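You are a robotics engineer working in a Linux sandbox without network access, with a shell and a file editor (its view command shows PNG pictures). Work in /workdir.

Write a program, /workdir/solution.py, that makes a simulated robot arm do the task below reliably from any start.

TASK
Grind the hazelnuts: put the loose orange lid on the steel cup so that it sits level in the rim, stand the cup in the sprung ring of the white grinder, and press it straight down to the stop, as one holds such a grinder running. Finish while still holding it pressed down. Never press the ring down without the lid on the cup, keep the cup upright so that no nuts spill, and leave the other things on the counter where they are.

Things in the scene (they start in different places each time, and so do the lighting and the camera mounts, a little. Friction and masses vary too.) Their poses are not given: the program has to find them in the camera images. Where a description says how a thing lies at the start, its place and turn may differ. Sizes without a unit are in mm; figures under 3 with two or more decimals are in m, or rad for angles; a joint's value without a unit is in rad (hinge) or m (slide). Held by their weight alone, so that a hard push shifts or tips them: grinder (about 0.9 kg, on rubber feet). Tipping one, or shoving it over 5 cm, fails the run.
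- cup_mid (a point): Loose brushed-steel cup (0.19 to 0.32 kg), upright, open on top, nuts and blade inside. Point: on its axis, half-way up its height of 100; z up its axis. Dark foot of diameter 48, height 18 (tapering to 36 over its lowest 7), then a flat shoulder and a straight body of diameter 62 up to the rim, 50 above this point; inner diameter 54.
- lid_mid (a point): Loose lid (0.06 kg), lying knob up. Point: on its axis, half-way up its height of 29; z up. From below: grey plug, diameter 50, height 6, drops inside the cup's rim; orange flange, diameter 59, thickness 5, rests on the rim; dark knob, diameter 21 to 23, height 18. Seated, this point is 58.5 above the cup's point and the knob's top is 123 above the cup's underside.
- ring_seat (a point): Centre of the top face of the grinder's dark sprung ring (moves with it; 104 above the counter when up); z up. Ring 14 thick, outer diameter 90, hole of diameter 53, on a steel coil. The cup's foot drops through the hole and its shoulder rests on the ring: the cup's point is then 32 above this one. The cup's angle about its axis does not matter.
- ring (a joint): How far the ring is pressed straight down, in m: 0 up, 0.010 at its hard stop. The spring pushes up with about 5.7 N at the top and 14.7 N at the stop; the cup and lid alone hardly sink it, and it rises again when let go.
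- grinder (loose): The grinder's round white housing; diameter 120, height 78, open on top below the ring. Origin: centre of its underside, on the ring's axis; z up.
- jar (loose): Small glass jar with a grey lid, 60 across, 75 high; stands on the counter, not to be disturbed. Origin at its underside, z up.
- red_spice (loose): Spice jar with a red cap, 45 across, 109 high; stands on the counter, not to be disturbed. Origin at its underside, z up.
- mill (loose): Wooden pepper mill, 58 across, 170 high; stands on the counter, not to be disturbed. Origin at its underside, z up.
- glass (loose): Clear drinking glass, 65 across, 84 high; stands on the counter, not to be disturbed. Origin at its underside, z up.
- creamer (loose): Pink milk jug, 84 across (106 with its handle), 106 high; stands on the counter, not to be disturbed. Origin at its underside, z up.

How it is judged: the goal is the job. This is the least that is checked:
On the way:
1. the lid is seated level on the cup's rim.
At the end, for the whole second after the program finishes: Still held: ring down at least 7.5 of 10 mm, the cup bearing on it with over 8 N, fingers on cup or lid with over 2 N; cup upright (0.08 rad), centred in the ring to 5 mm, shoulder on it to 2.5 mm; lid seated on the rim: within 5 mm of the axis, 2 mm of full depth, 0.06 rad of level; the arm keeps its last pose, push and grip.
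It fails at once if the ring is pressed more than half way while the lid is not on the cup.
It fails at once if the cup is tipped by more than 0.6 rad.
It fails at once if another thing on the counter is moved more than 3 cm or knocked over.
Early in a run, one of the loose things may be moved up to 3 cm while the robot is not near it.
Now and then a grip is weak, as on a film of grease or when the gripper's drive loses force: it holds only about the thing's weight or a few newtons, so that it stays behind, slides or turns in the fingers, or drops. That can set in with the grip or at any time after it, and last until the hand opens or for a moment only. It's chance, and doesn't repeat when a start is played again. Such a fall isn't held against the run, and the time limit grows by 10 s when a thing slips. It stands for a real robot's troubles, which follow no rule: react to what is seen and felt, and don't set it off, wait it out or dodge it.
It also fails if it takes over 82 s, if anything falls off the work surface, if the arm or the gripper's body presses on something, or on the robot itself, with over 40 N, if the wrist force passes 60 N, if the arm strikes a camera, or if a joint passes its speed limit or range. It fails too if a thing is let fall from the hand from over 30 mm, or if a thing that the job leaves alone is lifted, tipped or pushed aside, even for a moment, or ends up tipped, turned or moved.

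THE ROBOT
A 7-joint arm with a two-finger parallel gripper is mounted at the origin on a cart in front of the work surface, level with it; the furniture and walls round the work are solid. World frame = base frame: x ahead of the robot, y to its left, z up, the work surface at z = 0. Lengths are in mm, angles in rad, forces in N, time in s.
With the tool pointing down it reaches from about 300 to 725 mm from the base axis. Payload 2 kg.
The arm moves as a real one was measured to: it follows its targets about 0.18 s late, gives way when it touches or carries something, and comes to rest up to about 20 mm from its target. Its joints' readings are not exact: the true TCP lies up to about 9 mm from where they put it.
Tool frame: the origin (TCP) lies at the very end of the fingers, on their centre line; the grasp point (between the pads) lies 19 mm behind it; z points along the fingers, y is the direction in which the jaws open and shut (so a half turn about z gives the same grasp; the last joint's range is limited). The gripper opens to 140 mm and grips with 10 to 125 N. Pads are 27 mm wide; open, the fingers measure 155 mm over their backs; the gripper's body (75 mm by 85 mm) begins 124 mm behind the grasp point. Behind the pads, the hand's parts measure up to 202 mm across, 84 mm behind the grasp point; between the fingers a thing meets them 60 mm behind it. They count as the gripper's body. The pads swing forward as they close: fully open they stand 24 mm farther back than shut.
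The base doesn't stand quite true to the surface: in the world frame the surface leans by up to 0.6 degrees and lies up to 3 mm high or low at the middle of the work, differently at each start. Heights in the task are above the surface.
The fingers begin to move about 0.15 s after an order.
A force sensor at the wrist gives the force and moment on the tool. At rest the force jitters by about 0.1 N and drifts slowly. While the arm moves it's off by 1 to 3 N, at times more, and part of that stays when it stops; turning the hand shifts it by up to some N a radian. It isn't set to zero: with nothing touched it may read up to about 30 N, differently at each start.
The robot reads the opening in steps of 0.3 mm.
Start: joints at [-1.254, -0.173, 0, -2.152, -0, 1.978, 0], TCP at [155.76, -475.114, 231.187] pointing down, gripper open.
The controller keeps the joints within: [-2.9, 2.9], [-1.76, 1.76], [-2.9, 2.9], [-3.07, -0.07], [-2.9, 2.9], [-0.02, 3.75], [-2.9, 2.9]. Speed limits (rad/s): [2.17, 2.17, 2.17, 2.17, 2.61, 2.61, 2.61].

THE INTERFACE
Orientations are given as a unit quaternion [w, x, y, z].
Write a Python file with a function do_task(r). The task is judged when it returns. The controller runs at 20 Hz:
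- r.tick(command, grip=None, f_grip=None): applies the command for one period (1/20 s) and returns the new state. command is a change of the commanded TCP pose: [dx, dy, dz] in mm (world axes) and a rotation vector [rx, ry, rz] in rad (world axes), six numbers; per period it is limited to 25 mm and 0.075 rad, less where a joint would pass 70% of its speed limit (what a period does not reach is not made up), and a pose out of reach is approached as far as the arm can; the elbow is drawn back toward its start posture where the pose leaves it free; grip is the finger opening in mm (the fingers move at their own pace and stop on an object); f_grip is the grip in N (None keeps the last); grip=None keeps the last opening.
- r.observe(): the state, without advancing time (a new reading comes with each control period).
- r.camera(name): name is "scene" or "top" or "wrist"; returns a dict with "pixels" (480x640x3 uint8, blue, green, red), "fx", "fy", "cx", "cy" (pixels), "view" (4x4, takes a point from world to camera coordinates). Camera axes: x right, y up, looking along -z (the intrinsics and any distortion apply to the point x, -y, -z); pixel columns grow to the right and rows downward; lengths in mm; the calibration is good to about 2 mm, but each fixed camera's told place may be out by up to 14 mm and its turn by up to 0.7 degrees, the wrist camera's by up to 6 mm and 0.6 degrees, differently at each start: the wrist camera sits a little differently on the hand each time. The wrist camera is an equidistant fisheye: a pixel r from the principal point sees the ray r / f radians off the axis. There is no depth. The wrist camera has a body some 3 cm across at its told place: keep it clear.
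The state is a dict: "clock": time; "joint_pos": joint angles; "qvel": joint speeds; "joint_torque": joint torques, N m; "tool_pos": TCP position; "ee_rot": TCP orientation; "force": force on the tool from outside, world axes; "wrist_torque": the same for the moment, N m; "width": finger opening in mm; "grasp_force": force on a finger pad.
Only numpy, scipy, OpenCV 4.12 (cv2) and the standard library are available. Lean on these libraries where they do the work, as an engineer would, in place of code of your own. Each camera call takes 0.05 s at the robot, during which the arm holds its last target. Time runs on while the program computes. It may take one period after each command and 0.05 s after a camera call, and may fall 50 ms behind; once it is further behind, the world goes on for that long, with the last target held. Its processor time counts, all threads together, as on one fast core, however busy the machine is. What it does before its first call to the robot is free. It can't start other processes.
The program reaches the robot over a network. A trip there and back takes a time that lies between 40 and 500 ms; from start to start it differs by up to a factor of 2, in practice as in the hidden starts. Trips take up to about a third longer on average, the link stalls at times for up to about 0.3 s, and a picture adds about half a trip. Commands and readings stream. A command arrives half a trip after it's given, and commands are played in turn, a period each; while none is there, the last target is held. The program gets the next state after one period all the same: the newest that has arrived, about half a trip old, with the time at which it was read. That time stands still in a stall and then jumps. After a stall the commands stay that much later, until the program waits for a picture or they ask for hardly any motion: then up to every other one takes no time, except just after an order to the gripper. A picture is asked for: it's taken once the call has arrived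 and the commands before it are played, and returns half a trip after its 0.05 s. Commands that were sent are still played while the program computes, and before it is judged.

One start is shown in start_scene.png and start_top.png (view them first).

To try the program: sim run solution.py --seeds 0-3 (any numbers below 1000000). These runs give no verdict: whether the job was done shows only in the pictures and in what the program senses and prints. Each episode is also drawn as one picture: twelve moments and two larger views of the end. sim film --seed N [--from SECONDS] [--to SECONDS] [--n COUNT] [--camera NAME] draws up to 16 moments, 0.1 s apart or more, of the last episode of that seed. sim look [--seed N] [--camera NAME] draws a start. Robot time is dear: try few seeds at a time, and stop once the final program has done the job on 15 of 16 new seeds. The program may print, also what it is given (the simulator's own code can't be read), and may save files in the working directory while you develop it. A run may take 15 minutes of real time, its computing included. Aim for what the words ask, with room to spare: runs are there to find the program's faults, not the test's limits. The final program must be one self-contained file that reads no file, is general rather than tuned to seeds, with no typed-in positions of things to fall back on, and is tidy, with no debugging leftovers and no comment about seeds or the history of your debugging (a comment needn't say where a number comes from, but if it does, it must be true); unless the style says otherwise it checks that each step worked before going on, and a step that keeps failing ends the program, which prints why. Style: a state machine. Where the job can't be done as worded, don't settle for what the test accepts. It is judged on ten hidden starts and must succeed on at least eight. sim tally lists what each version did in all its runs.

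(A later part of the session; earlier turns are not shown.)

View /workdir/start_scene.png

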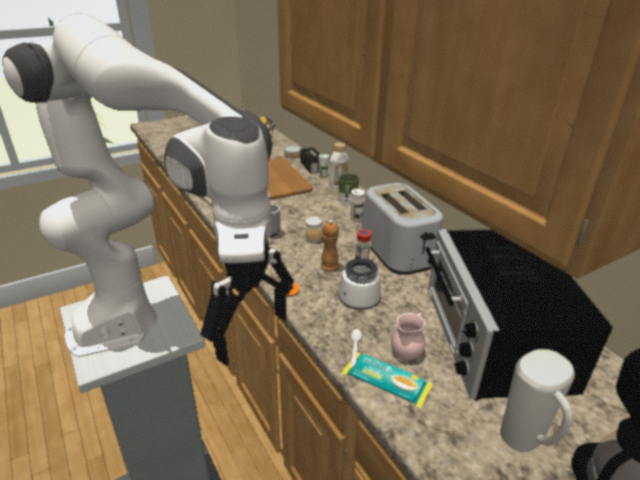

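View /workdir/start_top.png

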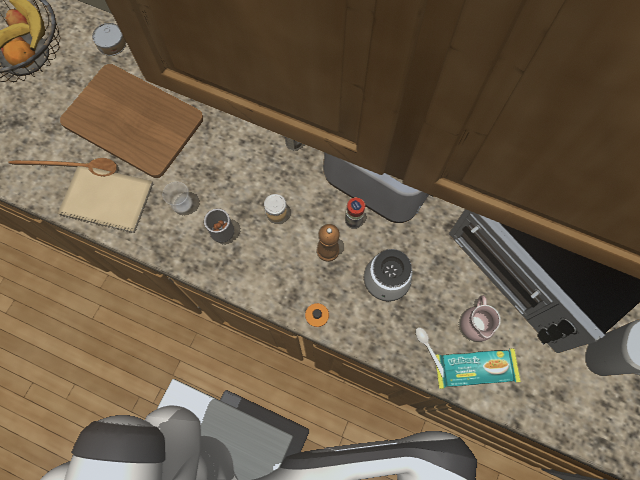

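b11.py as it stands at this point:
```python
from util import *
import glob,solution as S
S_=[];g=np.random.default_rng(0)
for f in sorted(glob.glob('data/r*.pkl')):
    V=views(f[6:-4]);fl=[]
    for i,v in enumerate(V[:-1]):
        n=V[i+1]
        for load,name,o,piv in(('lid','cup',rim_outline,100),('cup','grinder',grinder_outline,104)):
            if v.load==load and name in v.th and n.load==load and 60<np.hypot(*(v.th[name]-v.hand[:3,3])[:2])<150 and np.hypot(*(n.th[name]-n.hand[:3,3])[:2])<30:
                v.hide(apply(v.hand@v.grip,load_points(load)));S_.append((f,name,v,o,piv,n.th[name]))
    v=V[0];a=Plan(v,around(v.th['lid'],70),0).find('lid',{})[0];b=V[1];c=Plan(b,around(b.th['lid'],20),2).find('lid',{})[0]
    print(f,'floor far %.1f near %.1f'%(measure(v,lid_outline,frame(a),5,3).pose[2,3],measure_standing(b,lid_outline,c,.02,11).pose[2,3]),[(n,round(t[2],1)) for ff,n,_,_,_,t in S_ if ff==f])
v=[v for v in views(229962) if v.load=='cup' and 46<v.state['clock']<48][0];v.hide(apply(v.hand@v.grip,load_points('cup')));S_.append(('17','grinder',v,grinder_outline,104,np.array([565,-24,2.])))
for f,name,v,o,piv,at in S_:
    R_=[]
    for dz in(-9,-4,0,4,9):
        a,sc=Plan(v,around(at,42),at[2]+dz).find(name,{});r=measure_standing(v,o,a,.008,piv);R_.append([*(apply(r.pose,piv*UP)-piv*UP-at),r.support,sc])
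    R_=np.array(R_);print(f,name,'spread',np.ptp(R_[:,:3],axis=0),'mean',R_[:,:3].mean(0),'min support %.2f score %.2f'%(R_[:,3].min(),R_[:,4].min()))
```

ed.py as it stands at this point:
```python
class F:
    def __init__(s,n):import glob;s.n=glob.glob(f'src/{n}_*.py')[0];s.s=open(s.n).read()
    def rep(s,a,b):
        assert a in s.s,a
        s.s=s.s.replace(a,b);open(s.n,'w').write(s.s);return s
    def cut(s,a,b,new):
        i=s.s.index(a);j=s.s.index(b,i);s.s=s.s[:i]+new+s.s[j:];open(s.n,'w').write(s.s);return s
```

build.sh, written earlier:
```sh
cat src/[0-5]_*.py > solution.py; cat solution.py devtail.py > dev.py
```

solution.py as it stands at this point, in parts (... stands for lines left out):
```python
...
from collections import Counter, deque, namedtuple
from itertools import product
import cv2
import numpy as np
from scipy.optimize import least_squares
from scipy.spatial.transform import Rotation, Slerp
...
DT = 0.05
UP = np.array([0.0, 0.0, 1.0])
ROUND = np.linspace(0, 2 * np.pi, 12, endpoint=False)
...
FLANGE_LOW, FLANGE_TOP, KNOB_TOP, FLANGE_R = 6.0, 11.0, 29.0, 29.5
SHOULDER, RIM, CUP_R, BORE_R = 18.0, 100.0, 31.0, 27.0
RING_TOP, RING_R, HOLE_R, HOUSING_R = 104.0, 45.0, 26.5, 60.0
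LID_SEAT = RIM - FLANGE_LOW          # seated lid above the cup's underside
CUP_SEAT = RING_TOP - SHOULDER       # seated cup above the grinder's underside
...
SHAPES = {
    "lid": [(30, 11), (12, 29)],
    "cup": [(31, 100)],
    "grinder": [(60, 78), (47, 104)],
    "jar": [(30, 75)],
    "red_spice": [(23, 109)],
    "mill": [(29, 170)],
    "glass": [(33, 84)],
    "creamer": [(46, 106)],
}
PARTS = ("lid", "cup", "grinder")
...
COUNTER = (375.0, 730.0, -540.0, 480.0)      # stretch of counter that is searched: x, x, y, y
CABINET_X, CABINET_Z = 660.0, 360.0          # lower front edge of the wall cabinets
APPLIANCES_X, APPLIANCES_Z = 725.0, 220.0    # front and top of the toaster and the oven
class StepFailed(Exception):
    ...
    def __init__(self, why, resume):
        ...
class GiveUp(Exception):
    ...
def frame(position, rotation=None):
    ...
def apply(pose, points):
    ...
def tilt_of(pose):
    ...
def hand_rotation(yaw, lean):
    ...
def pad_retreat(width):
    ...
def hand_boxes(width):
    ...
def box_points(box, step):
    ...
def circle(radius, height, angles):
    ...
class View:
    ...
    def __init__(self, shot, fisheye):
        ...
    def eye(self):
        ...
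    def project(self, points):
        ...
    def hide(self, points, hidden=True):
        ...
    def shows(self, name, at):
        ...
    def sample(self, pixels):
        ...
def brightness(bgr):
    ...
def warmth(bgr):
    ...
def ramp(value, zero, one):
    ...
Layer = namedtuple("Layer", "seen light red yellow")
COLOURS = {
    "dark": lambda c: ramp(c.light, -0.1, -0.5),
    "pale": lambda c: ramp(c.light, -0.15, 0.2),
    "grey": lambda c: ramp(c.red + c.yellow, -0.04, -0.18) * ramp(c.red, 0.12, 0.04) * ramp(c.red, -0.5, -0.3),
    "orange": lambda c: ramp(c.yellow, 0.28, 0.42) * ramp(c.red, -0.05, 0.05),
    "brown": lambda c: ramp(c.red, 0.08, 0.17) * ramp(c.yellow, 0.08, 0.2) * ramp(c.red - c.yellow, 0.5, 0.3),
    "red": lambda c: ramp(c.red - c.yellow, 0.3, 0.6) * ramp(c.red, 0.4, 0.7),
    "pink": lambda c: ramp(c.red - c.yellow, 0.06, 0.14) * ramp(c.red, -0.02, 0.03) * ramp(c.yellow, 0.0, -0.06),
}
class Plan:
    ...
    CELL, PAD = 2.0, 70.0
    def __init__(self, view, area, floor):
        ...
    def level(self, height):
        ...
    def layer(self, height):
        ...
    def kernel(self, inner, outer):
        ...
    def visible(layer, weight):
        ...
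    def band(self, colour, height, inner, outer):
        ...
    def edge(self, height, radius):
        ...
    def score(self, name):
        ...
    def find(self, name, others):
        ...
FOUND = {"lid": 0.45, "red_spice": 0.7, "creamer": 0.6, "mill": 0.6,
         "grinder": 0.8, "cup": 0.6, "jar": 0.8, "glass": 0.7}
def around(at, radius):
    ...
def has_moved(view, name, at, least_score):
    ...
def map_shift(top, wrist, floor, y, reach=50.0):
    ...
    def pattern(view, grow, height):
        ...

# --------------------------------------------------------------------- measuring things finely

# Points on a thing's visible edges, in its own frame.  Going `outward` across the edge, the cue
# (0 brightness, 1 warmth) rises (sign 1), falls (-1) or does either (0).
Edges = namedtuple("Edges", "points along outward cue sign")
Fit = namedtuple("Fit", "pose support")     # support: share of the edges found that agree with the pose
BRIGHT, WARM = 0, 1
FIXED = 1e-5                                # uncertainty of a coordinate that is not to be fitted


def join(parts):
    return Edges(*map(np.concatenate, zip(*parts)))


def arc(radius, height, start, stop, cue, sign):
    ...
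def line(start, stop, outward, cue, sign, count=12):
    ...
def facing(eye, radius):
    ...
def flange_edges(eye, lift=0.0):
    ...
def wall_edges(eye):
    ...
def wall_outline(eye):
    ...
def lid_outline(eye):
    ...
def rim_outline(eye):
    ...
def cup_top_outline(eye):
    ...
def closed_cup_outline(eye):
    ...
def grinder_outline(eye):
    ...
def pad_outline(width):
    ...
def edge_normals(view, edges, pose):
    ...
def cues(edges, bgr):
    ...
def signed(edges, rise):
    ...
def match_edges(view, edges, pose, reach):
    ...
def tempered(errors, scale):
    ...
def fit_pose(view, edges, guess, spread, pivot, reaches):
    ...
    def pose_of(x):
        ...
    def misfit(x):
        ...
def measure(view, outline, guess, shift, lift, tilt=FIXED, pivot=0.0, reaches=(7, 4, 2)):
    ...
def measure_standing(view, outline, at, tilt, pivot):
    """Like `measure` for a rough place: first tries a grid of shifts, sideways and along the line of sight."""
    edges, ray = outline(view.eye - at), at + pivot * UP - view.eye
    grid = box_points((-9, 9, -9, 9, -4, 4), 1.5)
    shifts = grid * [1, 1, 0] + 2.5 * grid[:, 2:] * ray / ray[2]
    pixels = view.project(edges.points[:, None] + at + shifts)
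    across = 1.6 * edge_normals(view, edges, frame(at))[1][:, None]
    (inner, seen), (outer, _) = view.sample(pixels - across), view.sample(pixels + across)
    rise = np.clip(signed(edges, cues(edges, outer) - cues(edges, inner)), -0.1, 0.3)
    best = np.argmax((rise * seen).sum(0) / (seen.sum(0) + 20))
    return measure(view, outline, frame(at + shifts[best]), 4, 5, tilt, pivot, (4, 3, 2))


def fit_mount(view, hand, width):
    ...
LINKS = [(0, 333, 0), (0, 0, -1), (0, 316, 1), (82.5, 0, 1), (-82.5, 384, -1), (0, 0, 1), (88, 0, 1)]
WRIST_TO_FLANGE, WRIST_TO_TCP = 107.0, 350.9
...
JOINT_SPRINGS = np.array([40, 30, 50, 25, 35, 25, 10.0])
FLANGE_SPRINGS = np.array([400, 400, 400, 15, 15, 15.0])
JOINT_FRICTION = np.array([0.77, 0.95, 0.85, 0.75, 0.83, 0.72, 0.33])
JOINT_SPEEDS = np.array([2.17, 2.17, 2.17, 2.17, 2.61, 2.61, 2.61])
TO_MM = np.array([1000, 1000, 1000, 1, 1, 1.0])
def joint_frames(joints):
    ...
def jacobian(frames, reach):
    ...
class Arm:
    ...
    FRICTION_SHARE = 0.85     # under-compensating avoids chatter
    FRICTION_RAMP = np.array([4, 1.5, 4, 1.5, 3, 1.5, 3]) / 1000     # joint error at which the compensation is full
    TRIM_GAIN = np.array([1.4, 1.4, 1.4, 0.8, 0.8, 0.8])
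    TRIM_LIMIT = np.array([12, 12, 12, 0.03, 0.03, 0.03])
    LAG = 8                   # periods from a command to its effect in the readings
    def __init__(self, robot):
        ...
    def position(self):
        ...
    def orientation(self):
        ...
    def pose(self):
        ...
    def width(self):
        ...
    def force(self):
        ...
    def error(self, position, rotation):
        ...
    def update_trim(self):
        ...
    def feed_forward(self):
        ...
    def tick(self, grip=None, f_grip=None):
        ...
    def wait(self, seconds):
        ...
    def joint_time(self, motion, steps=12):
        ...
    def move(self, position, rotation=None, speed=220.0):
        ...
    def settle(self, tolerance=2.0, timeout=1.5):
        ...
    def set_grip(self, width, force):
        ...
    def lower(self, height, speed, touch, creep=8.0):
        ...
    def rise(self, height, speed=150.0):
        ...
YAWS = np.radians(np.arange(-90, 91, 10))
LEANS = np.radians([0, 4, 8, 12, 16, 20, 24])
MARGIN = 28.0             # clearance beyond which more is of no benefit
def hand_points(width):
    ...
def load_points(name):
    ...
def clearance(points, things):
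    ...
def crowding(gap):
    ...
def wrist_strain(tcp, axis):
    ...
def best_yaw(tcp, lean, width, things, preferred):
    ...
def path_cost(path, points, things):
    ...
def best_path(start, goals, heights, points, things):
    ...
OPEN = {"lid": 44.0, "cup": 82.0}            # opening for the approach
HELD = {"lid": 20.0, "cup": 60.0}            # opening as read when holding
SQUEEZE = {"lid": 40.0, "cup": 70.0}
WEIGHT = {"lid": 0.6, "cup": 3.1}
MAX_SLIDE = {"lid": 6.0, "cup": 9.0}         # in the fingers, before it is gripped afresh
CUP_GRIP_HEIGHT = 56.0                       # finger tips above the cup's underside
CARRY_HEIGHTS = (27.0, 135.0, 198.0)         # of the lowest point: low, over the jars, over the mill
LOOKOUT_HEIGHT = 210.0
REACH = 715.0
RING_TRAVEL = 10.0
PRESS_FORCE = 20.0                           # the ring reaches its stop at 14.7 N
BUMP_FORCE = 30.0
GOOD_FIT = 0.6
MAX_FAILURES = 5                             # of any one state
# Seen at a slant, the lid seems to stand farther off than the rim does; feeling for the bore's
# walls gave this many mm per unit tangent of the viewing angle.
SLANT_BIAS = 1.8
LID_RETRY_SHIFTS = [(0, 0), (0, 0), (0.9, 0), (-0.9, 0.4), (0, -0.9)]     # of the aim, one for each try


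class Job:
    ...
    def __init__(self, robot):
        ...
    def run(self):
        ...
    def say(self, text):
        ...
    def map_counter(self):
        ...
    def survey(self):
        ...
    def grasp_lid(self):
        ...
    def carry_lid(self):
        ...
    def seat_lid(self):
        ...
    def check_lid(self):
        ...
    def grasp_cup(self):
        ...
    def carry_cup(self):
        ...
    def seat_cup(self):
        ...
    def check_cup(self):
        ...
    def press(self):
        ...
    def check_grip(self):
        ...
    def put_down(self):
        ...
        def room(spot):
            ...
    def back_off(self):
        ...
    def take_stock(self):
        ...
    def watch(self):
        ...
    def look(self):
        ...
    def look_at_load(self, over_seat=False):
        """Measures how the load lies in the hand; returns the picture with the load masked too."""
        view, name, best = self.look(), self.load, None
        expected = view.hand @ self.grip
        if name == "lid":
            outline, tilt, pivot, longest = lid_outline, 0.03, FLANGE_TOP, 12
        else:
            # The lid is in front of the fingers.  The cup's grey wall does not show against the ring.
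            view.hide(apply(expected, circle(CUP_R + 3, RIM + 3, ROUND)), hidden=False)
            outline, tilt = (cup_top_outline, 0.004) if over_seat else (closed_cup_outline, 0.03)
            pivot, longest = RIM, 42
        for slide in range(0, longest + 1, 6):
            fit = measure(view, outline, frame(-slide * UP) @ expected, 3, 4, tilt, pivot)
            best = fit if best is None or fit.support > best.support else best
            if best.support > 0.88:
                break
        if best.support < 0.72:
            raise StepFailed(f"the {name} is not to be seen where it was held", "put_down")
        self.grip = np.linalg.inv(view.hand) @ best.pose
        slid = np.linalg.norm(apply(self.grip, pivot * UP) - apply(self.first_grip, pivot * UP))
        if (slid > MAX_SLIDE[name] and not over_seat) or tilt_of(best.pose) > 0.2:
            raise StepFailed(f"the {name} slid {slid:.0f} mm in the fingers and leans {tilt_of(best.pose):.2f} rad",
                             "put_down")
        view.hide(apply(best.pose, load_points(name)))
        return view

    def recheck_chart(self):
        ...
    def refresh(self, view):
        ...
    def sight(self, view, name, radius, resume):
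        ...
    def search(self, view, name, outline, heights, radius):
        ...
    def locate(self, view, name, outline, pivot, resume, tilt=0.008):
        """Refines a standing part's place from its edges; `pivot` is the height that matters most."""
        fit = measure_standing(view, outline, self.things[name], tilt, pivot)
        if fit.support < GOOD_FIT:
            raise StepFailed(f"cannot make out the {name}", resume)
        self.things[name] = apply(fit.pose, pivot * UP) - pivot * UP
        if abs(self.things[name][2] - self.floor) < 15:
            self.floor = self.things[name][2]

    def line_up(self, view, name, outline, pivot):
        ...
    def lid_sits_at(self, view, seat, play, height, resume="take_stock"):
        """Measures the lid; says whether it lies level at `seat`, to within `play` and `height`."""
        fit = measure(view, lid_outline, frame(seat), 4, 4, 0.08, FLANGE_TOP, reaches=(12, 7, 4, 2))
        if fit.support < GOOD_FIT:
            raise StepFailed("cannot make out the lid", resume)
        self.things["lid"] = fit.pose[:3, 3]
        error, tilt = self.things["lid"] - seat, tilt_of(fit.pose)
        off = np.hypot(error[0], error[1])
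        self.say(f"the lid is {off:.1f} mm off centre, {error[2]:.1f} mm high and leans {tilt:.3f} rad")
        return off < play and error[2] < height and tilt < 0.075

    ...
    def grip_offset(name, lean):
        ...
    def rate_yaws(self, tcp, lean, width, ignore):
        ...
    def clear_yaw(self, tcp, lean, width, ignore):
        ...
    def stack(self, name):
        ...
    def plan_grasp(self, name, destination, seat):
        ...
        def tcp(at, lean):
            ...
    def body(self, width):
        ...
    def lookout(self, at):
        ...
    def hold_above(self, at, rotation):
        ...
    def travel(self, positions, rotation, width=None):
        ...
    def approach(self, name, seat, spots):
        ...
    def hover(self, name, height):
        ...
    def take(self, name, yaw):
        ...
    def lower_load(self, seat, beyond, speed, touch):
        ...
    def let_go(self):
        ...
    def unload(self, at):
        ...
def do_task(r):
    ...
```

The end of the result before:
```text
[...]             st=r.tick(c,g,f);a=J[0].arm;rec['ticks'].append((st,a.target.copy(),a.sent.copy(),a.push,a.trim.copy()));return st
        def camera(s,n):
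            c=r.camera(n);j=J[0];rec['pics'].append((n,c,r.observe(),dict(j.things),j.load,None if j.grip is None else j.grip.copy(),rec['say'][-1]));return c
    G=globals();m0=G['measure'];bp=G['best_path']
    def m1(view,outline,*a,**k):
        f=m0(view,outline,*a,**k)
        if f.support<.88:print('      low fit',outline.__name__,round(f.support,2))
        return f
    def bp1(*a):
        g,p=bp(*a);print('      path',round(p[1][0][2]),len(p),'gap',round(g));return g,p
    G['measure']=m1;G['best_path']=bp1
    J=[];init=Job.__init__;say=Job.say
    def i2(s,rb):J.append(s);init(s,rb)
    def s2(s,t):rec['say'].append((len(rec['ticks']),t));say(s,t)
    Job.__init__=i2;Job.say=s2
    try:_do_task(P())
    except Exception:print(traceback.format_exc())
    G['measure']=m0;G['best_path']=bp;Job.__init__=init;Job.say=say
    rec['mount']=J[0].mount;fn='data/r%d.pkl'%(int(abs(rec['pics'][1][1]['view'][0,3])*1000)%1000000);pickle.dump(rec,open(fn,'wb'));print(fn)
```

```bash
cd /workdir && sed -n 822,1005p solution.py
```

```bash
cd /workdir && python3 b11.py 2>&1 | grep -v floor
```

```text

    def map_counter(self):
        view, hand = View(self.robot.camera("wrist"), fisheye=True), self.arm.pose
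        self.told_mount = view.view @ hand
        self.mount, support = fit_mount(view, hand, self.arm.width)
        if support < GOOD_FIT:
            raise StepFailed("the wrist camera does not see the fingers", "map_counter")
        self.top, self.things, self.chart = View(self.robot.camera("top"), fisheye=False), {}, {}
        plan = Plan(self.top, COUNTER, 0.0)
        for name, clear in FOUND.items():
            at, score = plan.find(name, self.things)
            if score > (0.7 if name in PARTS else 0.3) * clear:
                self.things[name], self.chart[name] = at, (at, score)
            elif name in PARTS:
                raise StepFailed(f"the top camera does not see the {name}", "map_counter")
        return "survey"

    def survey(self):
        """Looks down on the lid and ties the top camera's map to the arm's frame."""
        arm = self.arm
        position, rotation = self.lookout(self.things["lid"])
        if position[1] > 0:
            arm.move(np.array([430.0, -200.0, position[2]]), rotation, 500)     # round the arm's own base
        arm.move(position, rotation, 450)
        arm.settle(4.0)
        view = self.look()
        self.sight(view, "lid", 70, "take_stock")
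        self.floor = np.clip(measure(view, lid_outline, frame(self.things["lid"]), 5, 3).pose[2, 3], -12, 12)
        del self.chart["lid"]
        self.things["lid"][2] = self.floor
        self.recheck_chart()
        self.refresh(view)
        return "grasp_lid"

    def grasp_lid(self):
        self.arm.tick(OPEN["lid"], 20)
        tcp, yaw = self.plan_grasp("lid", "cup", LID_SEAT)
        self.travel([tcp + 55 * UP], hand_rotation(yaw, self.lean), OPEN["lid"])
        view = self.look()
        self.sight(view, "lid", 14, "take_stock")
        self.locate(view, "lid", lid_outline, FLANGE_TOP, "take_stock", tilt=0.02)
        self.take("lid", yaw)
        return "carry_lid"

    def carry_lid(self):
        self.recheck_chart()
        height = self.things["cup"][2] - self.floor + CARRY_HEIGHTS[1]
        view = self.approach("cup", LID_SEAT, [(height, 100), (height, 70)])
        self.locate(view, "cup", rim_outline, RIM, "carry_lid")
        self.chart.pop("cup", None)
        return "seat_lid"

    def seat_lid(self):
        view = self.hover("cup", RIM + 25)
        cup = self.line_up(view, "cup", rim_outline, RIM)
        ray = cup + RIM * UP - view.eye
        shift = self.arm.rotation.apply([*LID_RETRY_SHIFTS[self.failures["seat_lid"]], 0])
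        above = self.lower_load(cup + np.r_[SLANT_BIAS * ray[:2] / -ray[2] + shift[:2], LID_SEAT], 3, 15, 1.2)
        if above > 3:
            if above < FLANGE_LOW + 3:
                self.things["cup"] = cup + (above - FLANGE_LOW) * UP      # the rim's height has been felt
            raise StepFailed("the lid's plug caught on the rim", "seat_lid")
        self.let_go()
        return "check_lid"

    def check_lid(self):
        self.arm.move(self.things["lid"] + (KNOB_TOP + 30) * UP)
        self.arm.settle(3.0)
        off = self.things["cup"] - self.things["grinder"]
        if np.hypot(off[0], off[1]) < 10 and abs(off[2] - CUP_SEAT) < 8:
            return "check_cup"
        view = self.look()
        wall = measure(view, wall_outline, frame(self.things["cup"]), 3, FIXED)
        if wall.support > GOOD_FIT:
            self.things["cup"] = wall.pose[:3, 3]
        if not self.lid_sits_at(view, self.things["cup"] + LID_SEAT * UP, 4.5, 2.7):
            raise StepFailed("the lid does not sit level in the rim", "grasp_lid")
        self.recheck_chart()
        self.refresh(view)
        return "grasp_cup"

    def grasp_cup(self):
        arm = self.arm
        arm.tick(OPEN["cup"], 20)
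        tcp, yaw = self.plan_grasp("cup", "grinder", CUP_SEAT)
        arm.move(np.r_[tcp[:2], self.things["lid"][2] + KNOB_TOP + 20], hand_rotation(yaw, self.lean))
        arm.settle(2.0)
        self.locate(self.look(), "cup", closed_cup_outline, RIM, "take_stock")
        self.take("cup", yaw)
        return "carry_cup"

    def carry_cup(self):
        view = self.approach("grinder", CUP_SEAT, [(CARRY_HEIGHTS[0], 135), (CARRY_HEIGHTS[1], 95)])
        self.locate(view, "grinder", grinder_outline, RING_TOP, "carry_cup")
        self.chart.pop("grinder", None)
        return "seat_cup"

    def seat_cup(self):
        view = self.hover("grinder", RING_TOP + 24)
        grinder = self.line_up(view, "grinder", grinder_outline, RING_TOP)
        if self.lower_load(grinder + CUP_SEAT * UP, 10, 35, 3.0) > 8.5:
            raise StepFailed("the cup's foot caught on the ring", "seat_cup")
        self.let_go()
        return "check_cup"

    def check_cup(self):
        """The lid is level, central and at the right height only if both it and the cup are seated."""
        self.arm.settle(3.0)
        if not self.lid_sits_at(self.look(), self.things["grinder"] + (CUP_SEAT + LID_SEAT) * UP, 8, 6):
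            raise StepFailed("the closed cup does not stand level in the ring",
                             "grasp_lid" if self.failures["check_cup"] else "take_stock")
        return "press"

    def press(self):
        """Pushes on the knob with the shut finger tips, and stays there."""
        arm, knob, stack = self.arm, self.things["lid"] + KNOB_TOP * UP, PARTS
        arm.tick(0, 20)
        lean = min(LEANS[1:], key=lambda lean: self.rate_yaws(knob, lean, 0, stack)[0])
        rotation = hand_rotation(self.clear_yaw(knob, lean, 0, stack), lean)
        tcp = knob + rotation.apply([10, 0, 0])        # the tips' lower edge comes to lie by the axis
        arm.move(tcp + 20 * UP, rotation)
        arm.settle(1.5)
        free = arm.force
        if not arm.lower(tcp[2] - 6, 25, 1.5, creep=8) or arm.position[2] > tcp[2] + 6:
            raise StepFailed("the fingers did not meet the knob where it was seen", "back_off")
        top = arm.target
        for share in np.linspace(0, 1, 24):
            arm.target, arm.push = top - RING_TRAVEL * share * UP, PRESS_FORCE * share
            arm.tick()
        arm.wait(0.4)
        for _ in range(20):
            arm.push = np.clip(arm.push + 1.2 * DT * (PRESS_FORCE - arm.force[2] + free[2]), 0, 1.5 * PRESS_FORCE)
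            arm.tick()
        arm.wait(0.4)
        sunk, force = top[2] - arm.position[2], arm.force - free
        self.say(f"pressed {sunk:.1f} mm with {force[2]:.1f} N ({np.hypot(force[0], force[1]):.1f} N sideways)")
        if not 8 < sunk < 15 or force[2] < 16:
            raise StepFailed("the ring is not at its stop", "back_off")
        if not self.lid_sits_at(self.look(), self.things["lid"] - RING_TRAVEL * UP, 5, 4, "back_off"):
            raise StepFailed("the cup tilted under the push", "back_off")
        return "done"

    # ---- recovery states

    def check_grip(self):
        self.arm.settle(3.0)
        self.look_at_load()
        return "carry_cup"

    def put_down(self):
        """Stands the load on a free patch of counter, so that it can be gripped afresh."""
        arm = self.arm
        below = np.r_[(arm.pose @ self.grip)[:2, 3], self.floor]
        points = arm.rotation.apply(self.body(OPEN[self.load]))

        def room(spot):
            return clearance(points + self.hold_above(spot, arm.rotation), self.things)

        if room(below) < 6 or below[0] < COUNTER[0] + 20:
            spots = [np.array([x, y, self.floor]) for x in range(430, 561, 32) for y in range(-240, 321, 35)]
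            below = min(spots, key=lambda spot: 3 * crowding(room(spot) - 10) + np.linalg.norm(spot - below) / 100)
            self.travel([self.hold_above(below + CARRY_HEIGHTS[0] * UP, arm.rotation)], arm.rotation)
        down = self.hold_above(below, arm.rotation)
        if arm.target[2] > down[2] + 50:
            arm.move(down + 35 * UP)
            arm.settle(4.0)
        arm.lower(down[2] - 3, 35, 2.0, creep=0)
        self.let_go()
        return "take_stock"

    def back_off(self):
        self.arm.push = 0.0
        self.arm.rise(self.arm.position[2] + 35)
        return "take_stock"

    def take_stock(self):
        """Looks from above for where the lid and the cup are now, and picks the job up from there."""
        arm = self.arm
        arm.set_grip(OPEN["cup" if arm.width > OPEN["lid"] + 3 else "lid"], 20)
        position, rotation = self.lookout(self.things["lid"])
        position[2] = max(position[2], self.things["lid"][2] + KNOB_TOP + 60)
        arm.rise(position[2], 260)
        arm.tick(110)
        arm.move(position, rotation, 320)
```

```text
data/r222398.pkl cup spread [0.13 0.07 0.24] mean [ 0.03  0.02 -0.06] min support 0.97 score 0.67
data/r222398.pkl grinder spread [0.05 0.05 0.08] mean [ 0.01  0.02 -0.03] min support 0.91 score 1.06
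data/r223148.pkl cup spread [0.04 0.02 0.04] mean [-0.09  0.01  0.26] min support 0.96 score 0.70
data/r223148.pkl grinder spread [0.03 0.04 0.05] mean [ 0.    0.07 -0.  ] min support 0.91 score 1.02
data/r229962.pkl cup spread [0.02 0.03 0.05] mean [ 0.05 -0.05 -0.16] min support 0.97 score 0.64
data/r230256.pkl cup spread [0.08 0.03 0.15] mean [-0.07  0.05  0.08] min support 0.96 score 0.76
data/r230256.pkl grinder spread [0.03 0.04 0.05] mean [-0.04  0.04  0.03] min support 0.92 score 0.83
data/r230979.pkl cup spread [0.06 0.1  0.1 ] mean [-0.43 -0.69  0.69] min support 1.00 score 0.75
data/r230979.pkl grinder spread [0.03 0.02 0.02] mean [ 0.08  0.02 -0.12] min support 0.86 score 0.82
data/r234772.pkl cup spread [0.02 0.02 0.06] mean [0.06 0.12 0.13] min support 0.99 score 0.89
data/r234772.pkl grinder spread [0.02 0.05 0.05] mean [ 0.09 -0.04 -0.14] min support 0.93 score 1.04
data/r242390.pkl cup spread [0.05 0.05 0.14] mean [-0.54  0.22  0.55] min support 0.99 score 0.93
data/r242390.pkl grinder spread [0.07 0.09 0.15] mean [ 0.15  0.21 -0.37] min support 0.93 score 1.02
data/r244996.pkl cup spread [0.08 0.03 0.1 ] mean [-0.36 -0.16  0.62] min support 1.00 score 0.78
data/r244996.pkl grinder spread [ 4.16  6.36 11.3 ] mean [ 0.89 -1.33 -2.34] min support 0.58 score 1.03
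data/r248493.pkl cup spread [0.02 0.02 0.06] mean [ 0.24 -0.01 -0.05] min support 0.99 score 0.67
data/r255615.pkl cup spread [0.06 0.03 0.1 ] mean [-0.09  0.17  0.37] min support 1.00 score 0.90
data/r255615.pkl grinder spread [0.04 0.05 0.04] mean [ 0.11  0.13 -0.16] min support 0.92 score 0.98
data/r257093.pkl cup spread [0.06 0.02 0.11] mean [ 0.08  0.03 -0.26] min support 0.97 score 0.57
data/r257093.pkl grinder spread [ 7.69 11.3  22.18] mean [ 1.7   2.55 -4.81] min support 0.63 score 1.05
data/r271111.pkl cup spread [0.02 0.02 0.07] mean [-0.01  0.01  0.  ] min support 1.00 score 0.93
data/r271111.pkl grinder spread [0.02 0.02 0.04] mean [ 0.15  0.11 -0.31] min support 0.94 score 0.97
data/r287163.pkl cup spread [0.01 0.01 0.04] mean [-0.11  0.13  0.48] min support 0.98 score 0.72
data/r287163.pkl grinder spread [0.03 0.05 0.06] mean [ 0.01 -0.    0.02] min support 0.90 score 1.07
17 grinder spread [0.05 0.06 0.03] mean [ 5.84  3.04 -0.75] min support 0.91 score 0.95
```

```bash
cd /workdir && python3 - <<'E'
from ed import F
F(2).rep("""    grid = box_points((-9, 9, -9, 9, -4, 4), 1.5)
    shifts = grid * [1, 1, 0] + 2.5 * grid[:, 2:] * ray / ray[2]""","""    grid = box_points((-9, 9, -9, 9, -6, 6), 1.5)
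    shifts = grid * [1, 1, 0] + 2.5 * grid[:, 2:] * ray / ray[2]""")
F(5).rep("GOOD_FIT = 0.6\n","FAIR_FIT, GOOD_FIT = 0.6, 0.72                # support needed of a check, and of a place to aim at\n")
s=open('src/5_job.py').read()
s=s.replace("< GOOD_FIT","< FAIR_FIT").replace("> GOOD_FIT","> FAIR_FIT").replace("best.support < 0.72","best.support < GOOD_FIT")
s=s.replace("""        if fit.support < FAIR_FIT:
            raise StepFailed(f"cannot make out the {name}", resume)""","""        if fit.support < GOOD_FIT:
            raise StepFailed(f"cannot make out the {name}", resume)""")
s=s.replace("FAIR_FIT, GOOD_FIT = 0.6, 0.72                #","FAIR_FIT, GOOD_FIT = 0.6, 0.72               #")
open('src/5_job.py','w').write(s)
E
sh build.sh; grep -n "_FIT" solution.py; python3 b11.py 2>&1 | grep grinder | grep -v floor
```

```text
769:FAIR_FIT, GOOD_FIT = 0.6, 0.72               # support needed of a check, and of a place to aim at
827:        if support < FAIR_FIT:
895:        if wall.support > FAIR_FIT:
1018:            if measure(view, wall_outline, frame(cup), 8, FIXED, reaches=(12, 7, 4, 2)).support > FAIR_FIT:
1068:        if best.support < GOOD_FIT:
1116:        return at if support > FAIR_FIT else None
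1121:        if fit.support < GOOD_FIT:
1130:        if fit.support > FAIR_FIT:
1137:        if fit.support < FAIR_FIT:
data/r222398.pkl grinder spread [0.07 0.1  0.12] mean [ 0.02  0.04 -0.06] min support 0.90 score 1.06
data/r223148.pkl grinder spread [ 8.62 10.93 22.82] mean [ 1.73  2.25 -4.56] min support 0.64 score 1.02
data/r230256.pkl grinder spread [0.04 0.04 0.06] mean [-0.04  0.04  0.02] min support 0.92 score 0.83
data/r230979.pkl grinder spread [0.02 0.01 0.02] mean [ 0.08  0.02 -0.12] min support 0.86 score 0.82
data/r234772.pkl grinder spread [0.01 0.03 0.04] mean [ 0.09 -0.05 -0.16] min support 0.92 score 1.04
data/r242390.pkl grinder spread [0.08 0.11 0.17] mean [ 0.14  0.19 -0.35] min support 0.93 score 1.02
data/r244996.pkl grinder spread [ 6.66  8.16 20.47] mean [ 1.39 -1.69 -4.17] min support 0.50 score 1.03
data/r255615.pkl grinder spread [0.05 0.06 0.05] mean [ 0.11  0.14 -0.17] min support 0.92 score 0.98
data/r257093.pkl grinder spread [ 6.46 12.61 22.75] mean [ 1.46  2.84 -4.96] min support 0.66 score 1.05
data/r271111.pkl grinder spread [0.03 0.02 0.07] mean [ 0.15  0.11 -0.31] min support 0.94 score 0.97
data/r287163.pkl grinder spread [0.02 0.04 0.04] mean [ 0.02 -0.01  0.01] min support 0.90 score 1.07
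17 grinder spread [0.06 0.07 0.04] mean [ 5.84  3.04 -0.75] min support 0.91 score 0.95
```

```bash
cd /workdir && python3 - <<'E'
from ed import F
F(2).rep("""    best = np.argmax((rise * seen).sum(0) / (seen.sum(0) + 20))
    return measure(view, outline, frame(at + shifts[best]), 4, 5, tilt, pivot, (4, 3, 2))""","""    score, fits = (rise * seen).sum(0) / (seen.sum(0) + 20), []
    while len(fits) < 3 and all(fit.support < CLEAR_FIT for fit in fits):
        best = shifts[np.argmax(score)]
        fits.append(measure(view, outline, frame(at + best), 4, 5, tilt, pivot, (4, 3, 2)))
        score[np.abs(shifts[:, 2] - best[2]) < 8] = -1       # a lower edge can pass for an upper one
    return max(fits, key=lambda fit: fit.support)""")
F(5).rep("FAIR_FIT, GOOD_FIT = 0.6, 0.72               # support needed of a check, and of a place to aim at\n","")
F(2).rep("BRIGHT, WARM = 0, 1\n","FAIR_FIT, GOOD_FIT, CLEAR_FIT = 0.6, 0.72, 0.86     # support: enough for a check, for aiming, to stop searching\nBRIGHT, WARM = 0, 1\n")
F(5).rep("best.support > 0.88","best.support > CLEAR_FIT")
E
sh build.sh; time python3 b11.py 2>&1 | grep -v floor
```

```text
data/r222398.pkl cup spread [0.13 0.07 0.23] mean [ 0.05  0.03 -0.1 ] min support 0.97 score 0.67
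data/r222398.pkl grinder spread [0.07 0.1  0.12] mean [ 0.02  0.04 -0.06] min support 0.90 score 1.06
data/r223148.pkl cup spread [0.05 0.02 0.06] mean [-0.09  0.01  0.27] min support 0.96 score 0.70
data/r223148.pkl grinder spread [0.02 0.04 0.04] mean [ 0.01  0.08 -0.01] min support 0.91 score 1.02
data/r229962.pkl cup spread [0.02 0.04 0.07] mean [ 0.05 -0.05 -0.16] min support 0.97 score 0.64
data/r230256.pkl cup spread [0.08 0.03 0.16] mean [-0.06  0.06  0.08] min support 0.96 score 0.76
data/r230256.pkl grinder spread [0.04 0.04 0.06] mean [-0.04  0.04  0.02] min support 0.92 score 0.83
data/r230979.pkl cup spread [0.02 0.04 0.04] mean [-0.43 -0.69  0.69] min support 1.00 score 0.75
data/r230979.pkl grinder spread [0.02 0.01 0.02] mean [ 0.08  0.02 -0.12] min support 0.86 score 0.82
data/r234772.pkl cup spread [0.03 0.02 0.07] mean [0.06 0.12 0.13] min support 0.99 score 0.89
data/r234772.pkl grinder spread [0.01 0.03 0.04] mean [ 0.09 -0.05 -0.16] min support 0.92 score 1.04
data/r242390.pkl cup spread [0.04 0.04 0.13] mean [-0.54  0.22  0.55] min support 0.99 score 0.93
data/r242390.pkl grinder spread [0.08 0.11 0.17] mean [ 0.14  0.19 -0.35] min support 0.93 score 1.02
data/r244996.pkl cup spread [0.08 0.03 0.1 ] mean [-0.35 -0.15  0.6 ] min support 1.00 score 0.78
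data/r244996.pkl grinder spread [ 3.89  5.97 10.59] mean [ 0.84 -1.25 -2.2 ] min support 0.57 score 1.03
data/r248493.pkl cup spread [0.02 0.02 0.06] mean [ 0.24 -0.01 -0.05] min support 0.99 score 0.67
data/r255615.pkl cup spread [0.03 0.02 0.04] mean [-0.09  0.17  0.37] min support 1.00 score 0.90
data/r255615.pkl grinder spread [0.05 0.06 0.05] mean [ 0.11  0.14 -0.17] min support 0.92 score 0.98
data/r257093.pkl cup spread [0.05 0.02 0.09] mean [ 0.08  0.04 -0.26] min support 0.97 score 0.57
data/r257093.pkl grinder spread [ 6.46 12.61 22.75] mean [ 1.46  2.84 -4.96] min support 0.66 score 1.05
data/r271111.pkl cup spread [0.02 0.03 0.07] mean [-0.01  0.01  0.  ] min support 1.00 score 0.93
data/r271111.pkl grinder spread [0.03 0.02 0.07] mean [ 0.15  0.11 -0.31] min support 0.94 score 0.97
data/r287163.pkl cup spread [0.01 0.01 0.05] mean [-0.11  0.13  0.49] min support 0.98 score 0.72
data/r287163.pkl grinder spread [0.02 0.04 0.04] mean [ 0.02 -0.01  0.01] min support 0.90 score 1.07
17 grinder spread [0.06 0.07 0.04] mean [ 5.84  3.04 -0.75] min support 0.91 score 0.95

real	0m17.754s
user	0m17.827s
sys	0m0.338s
```

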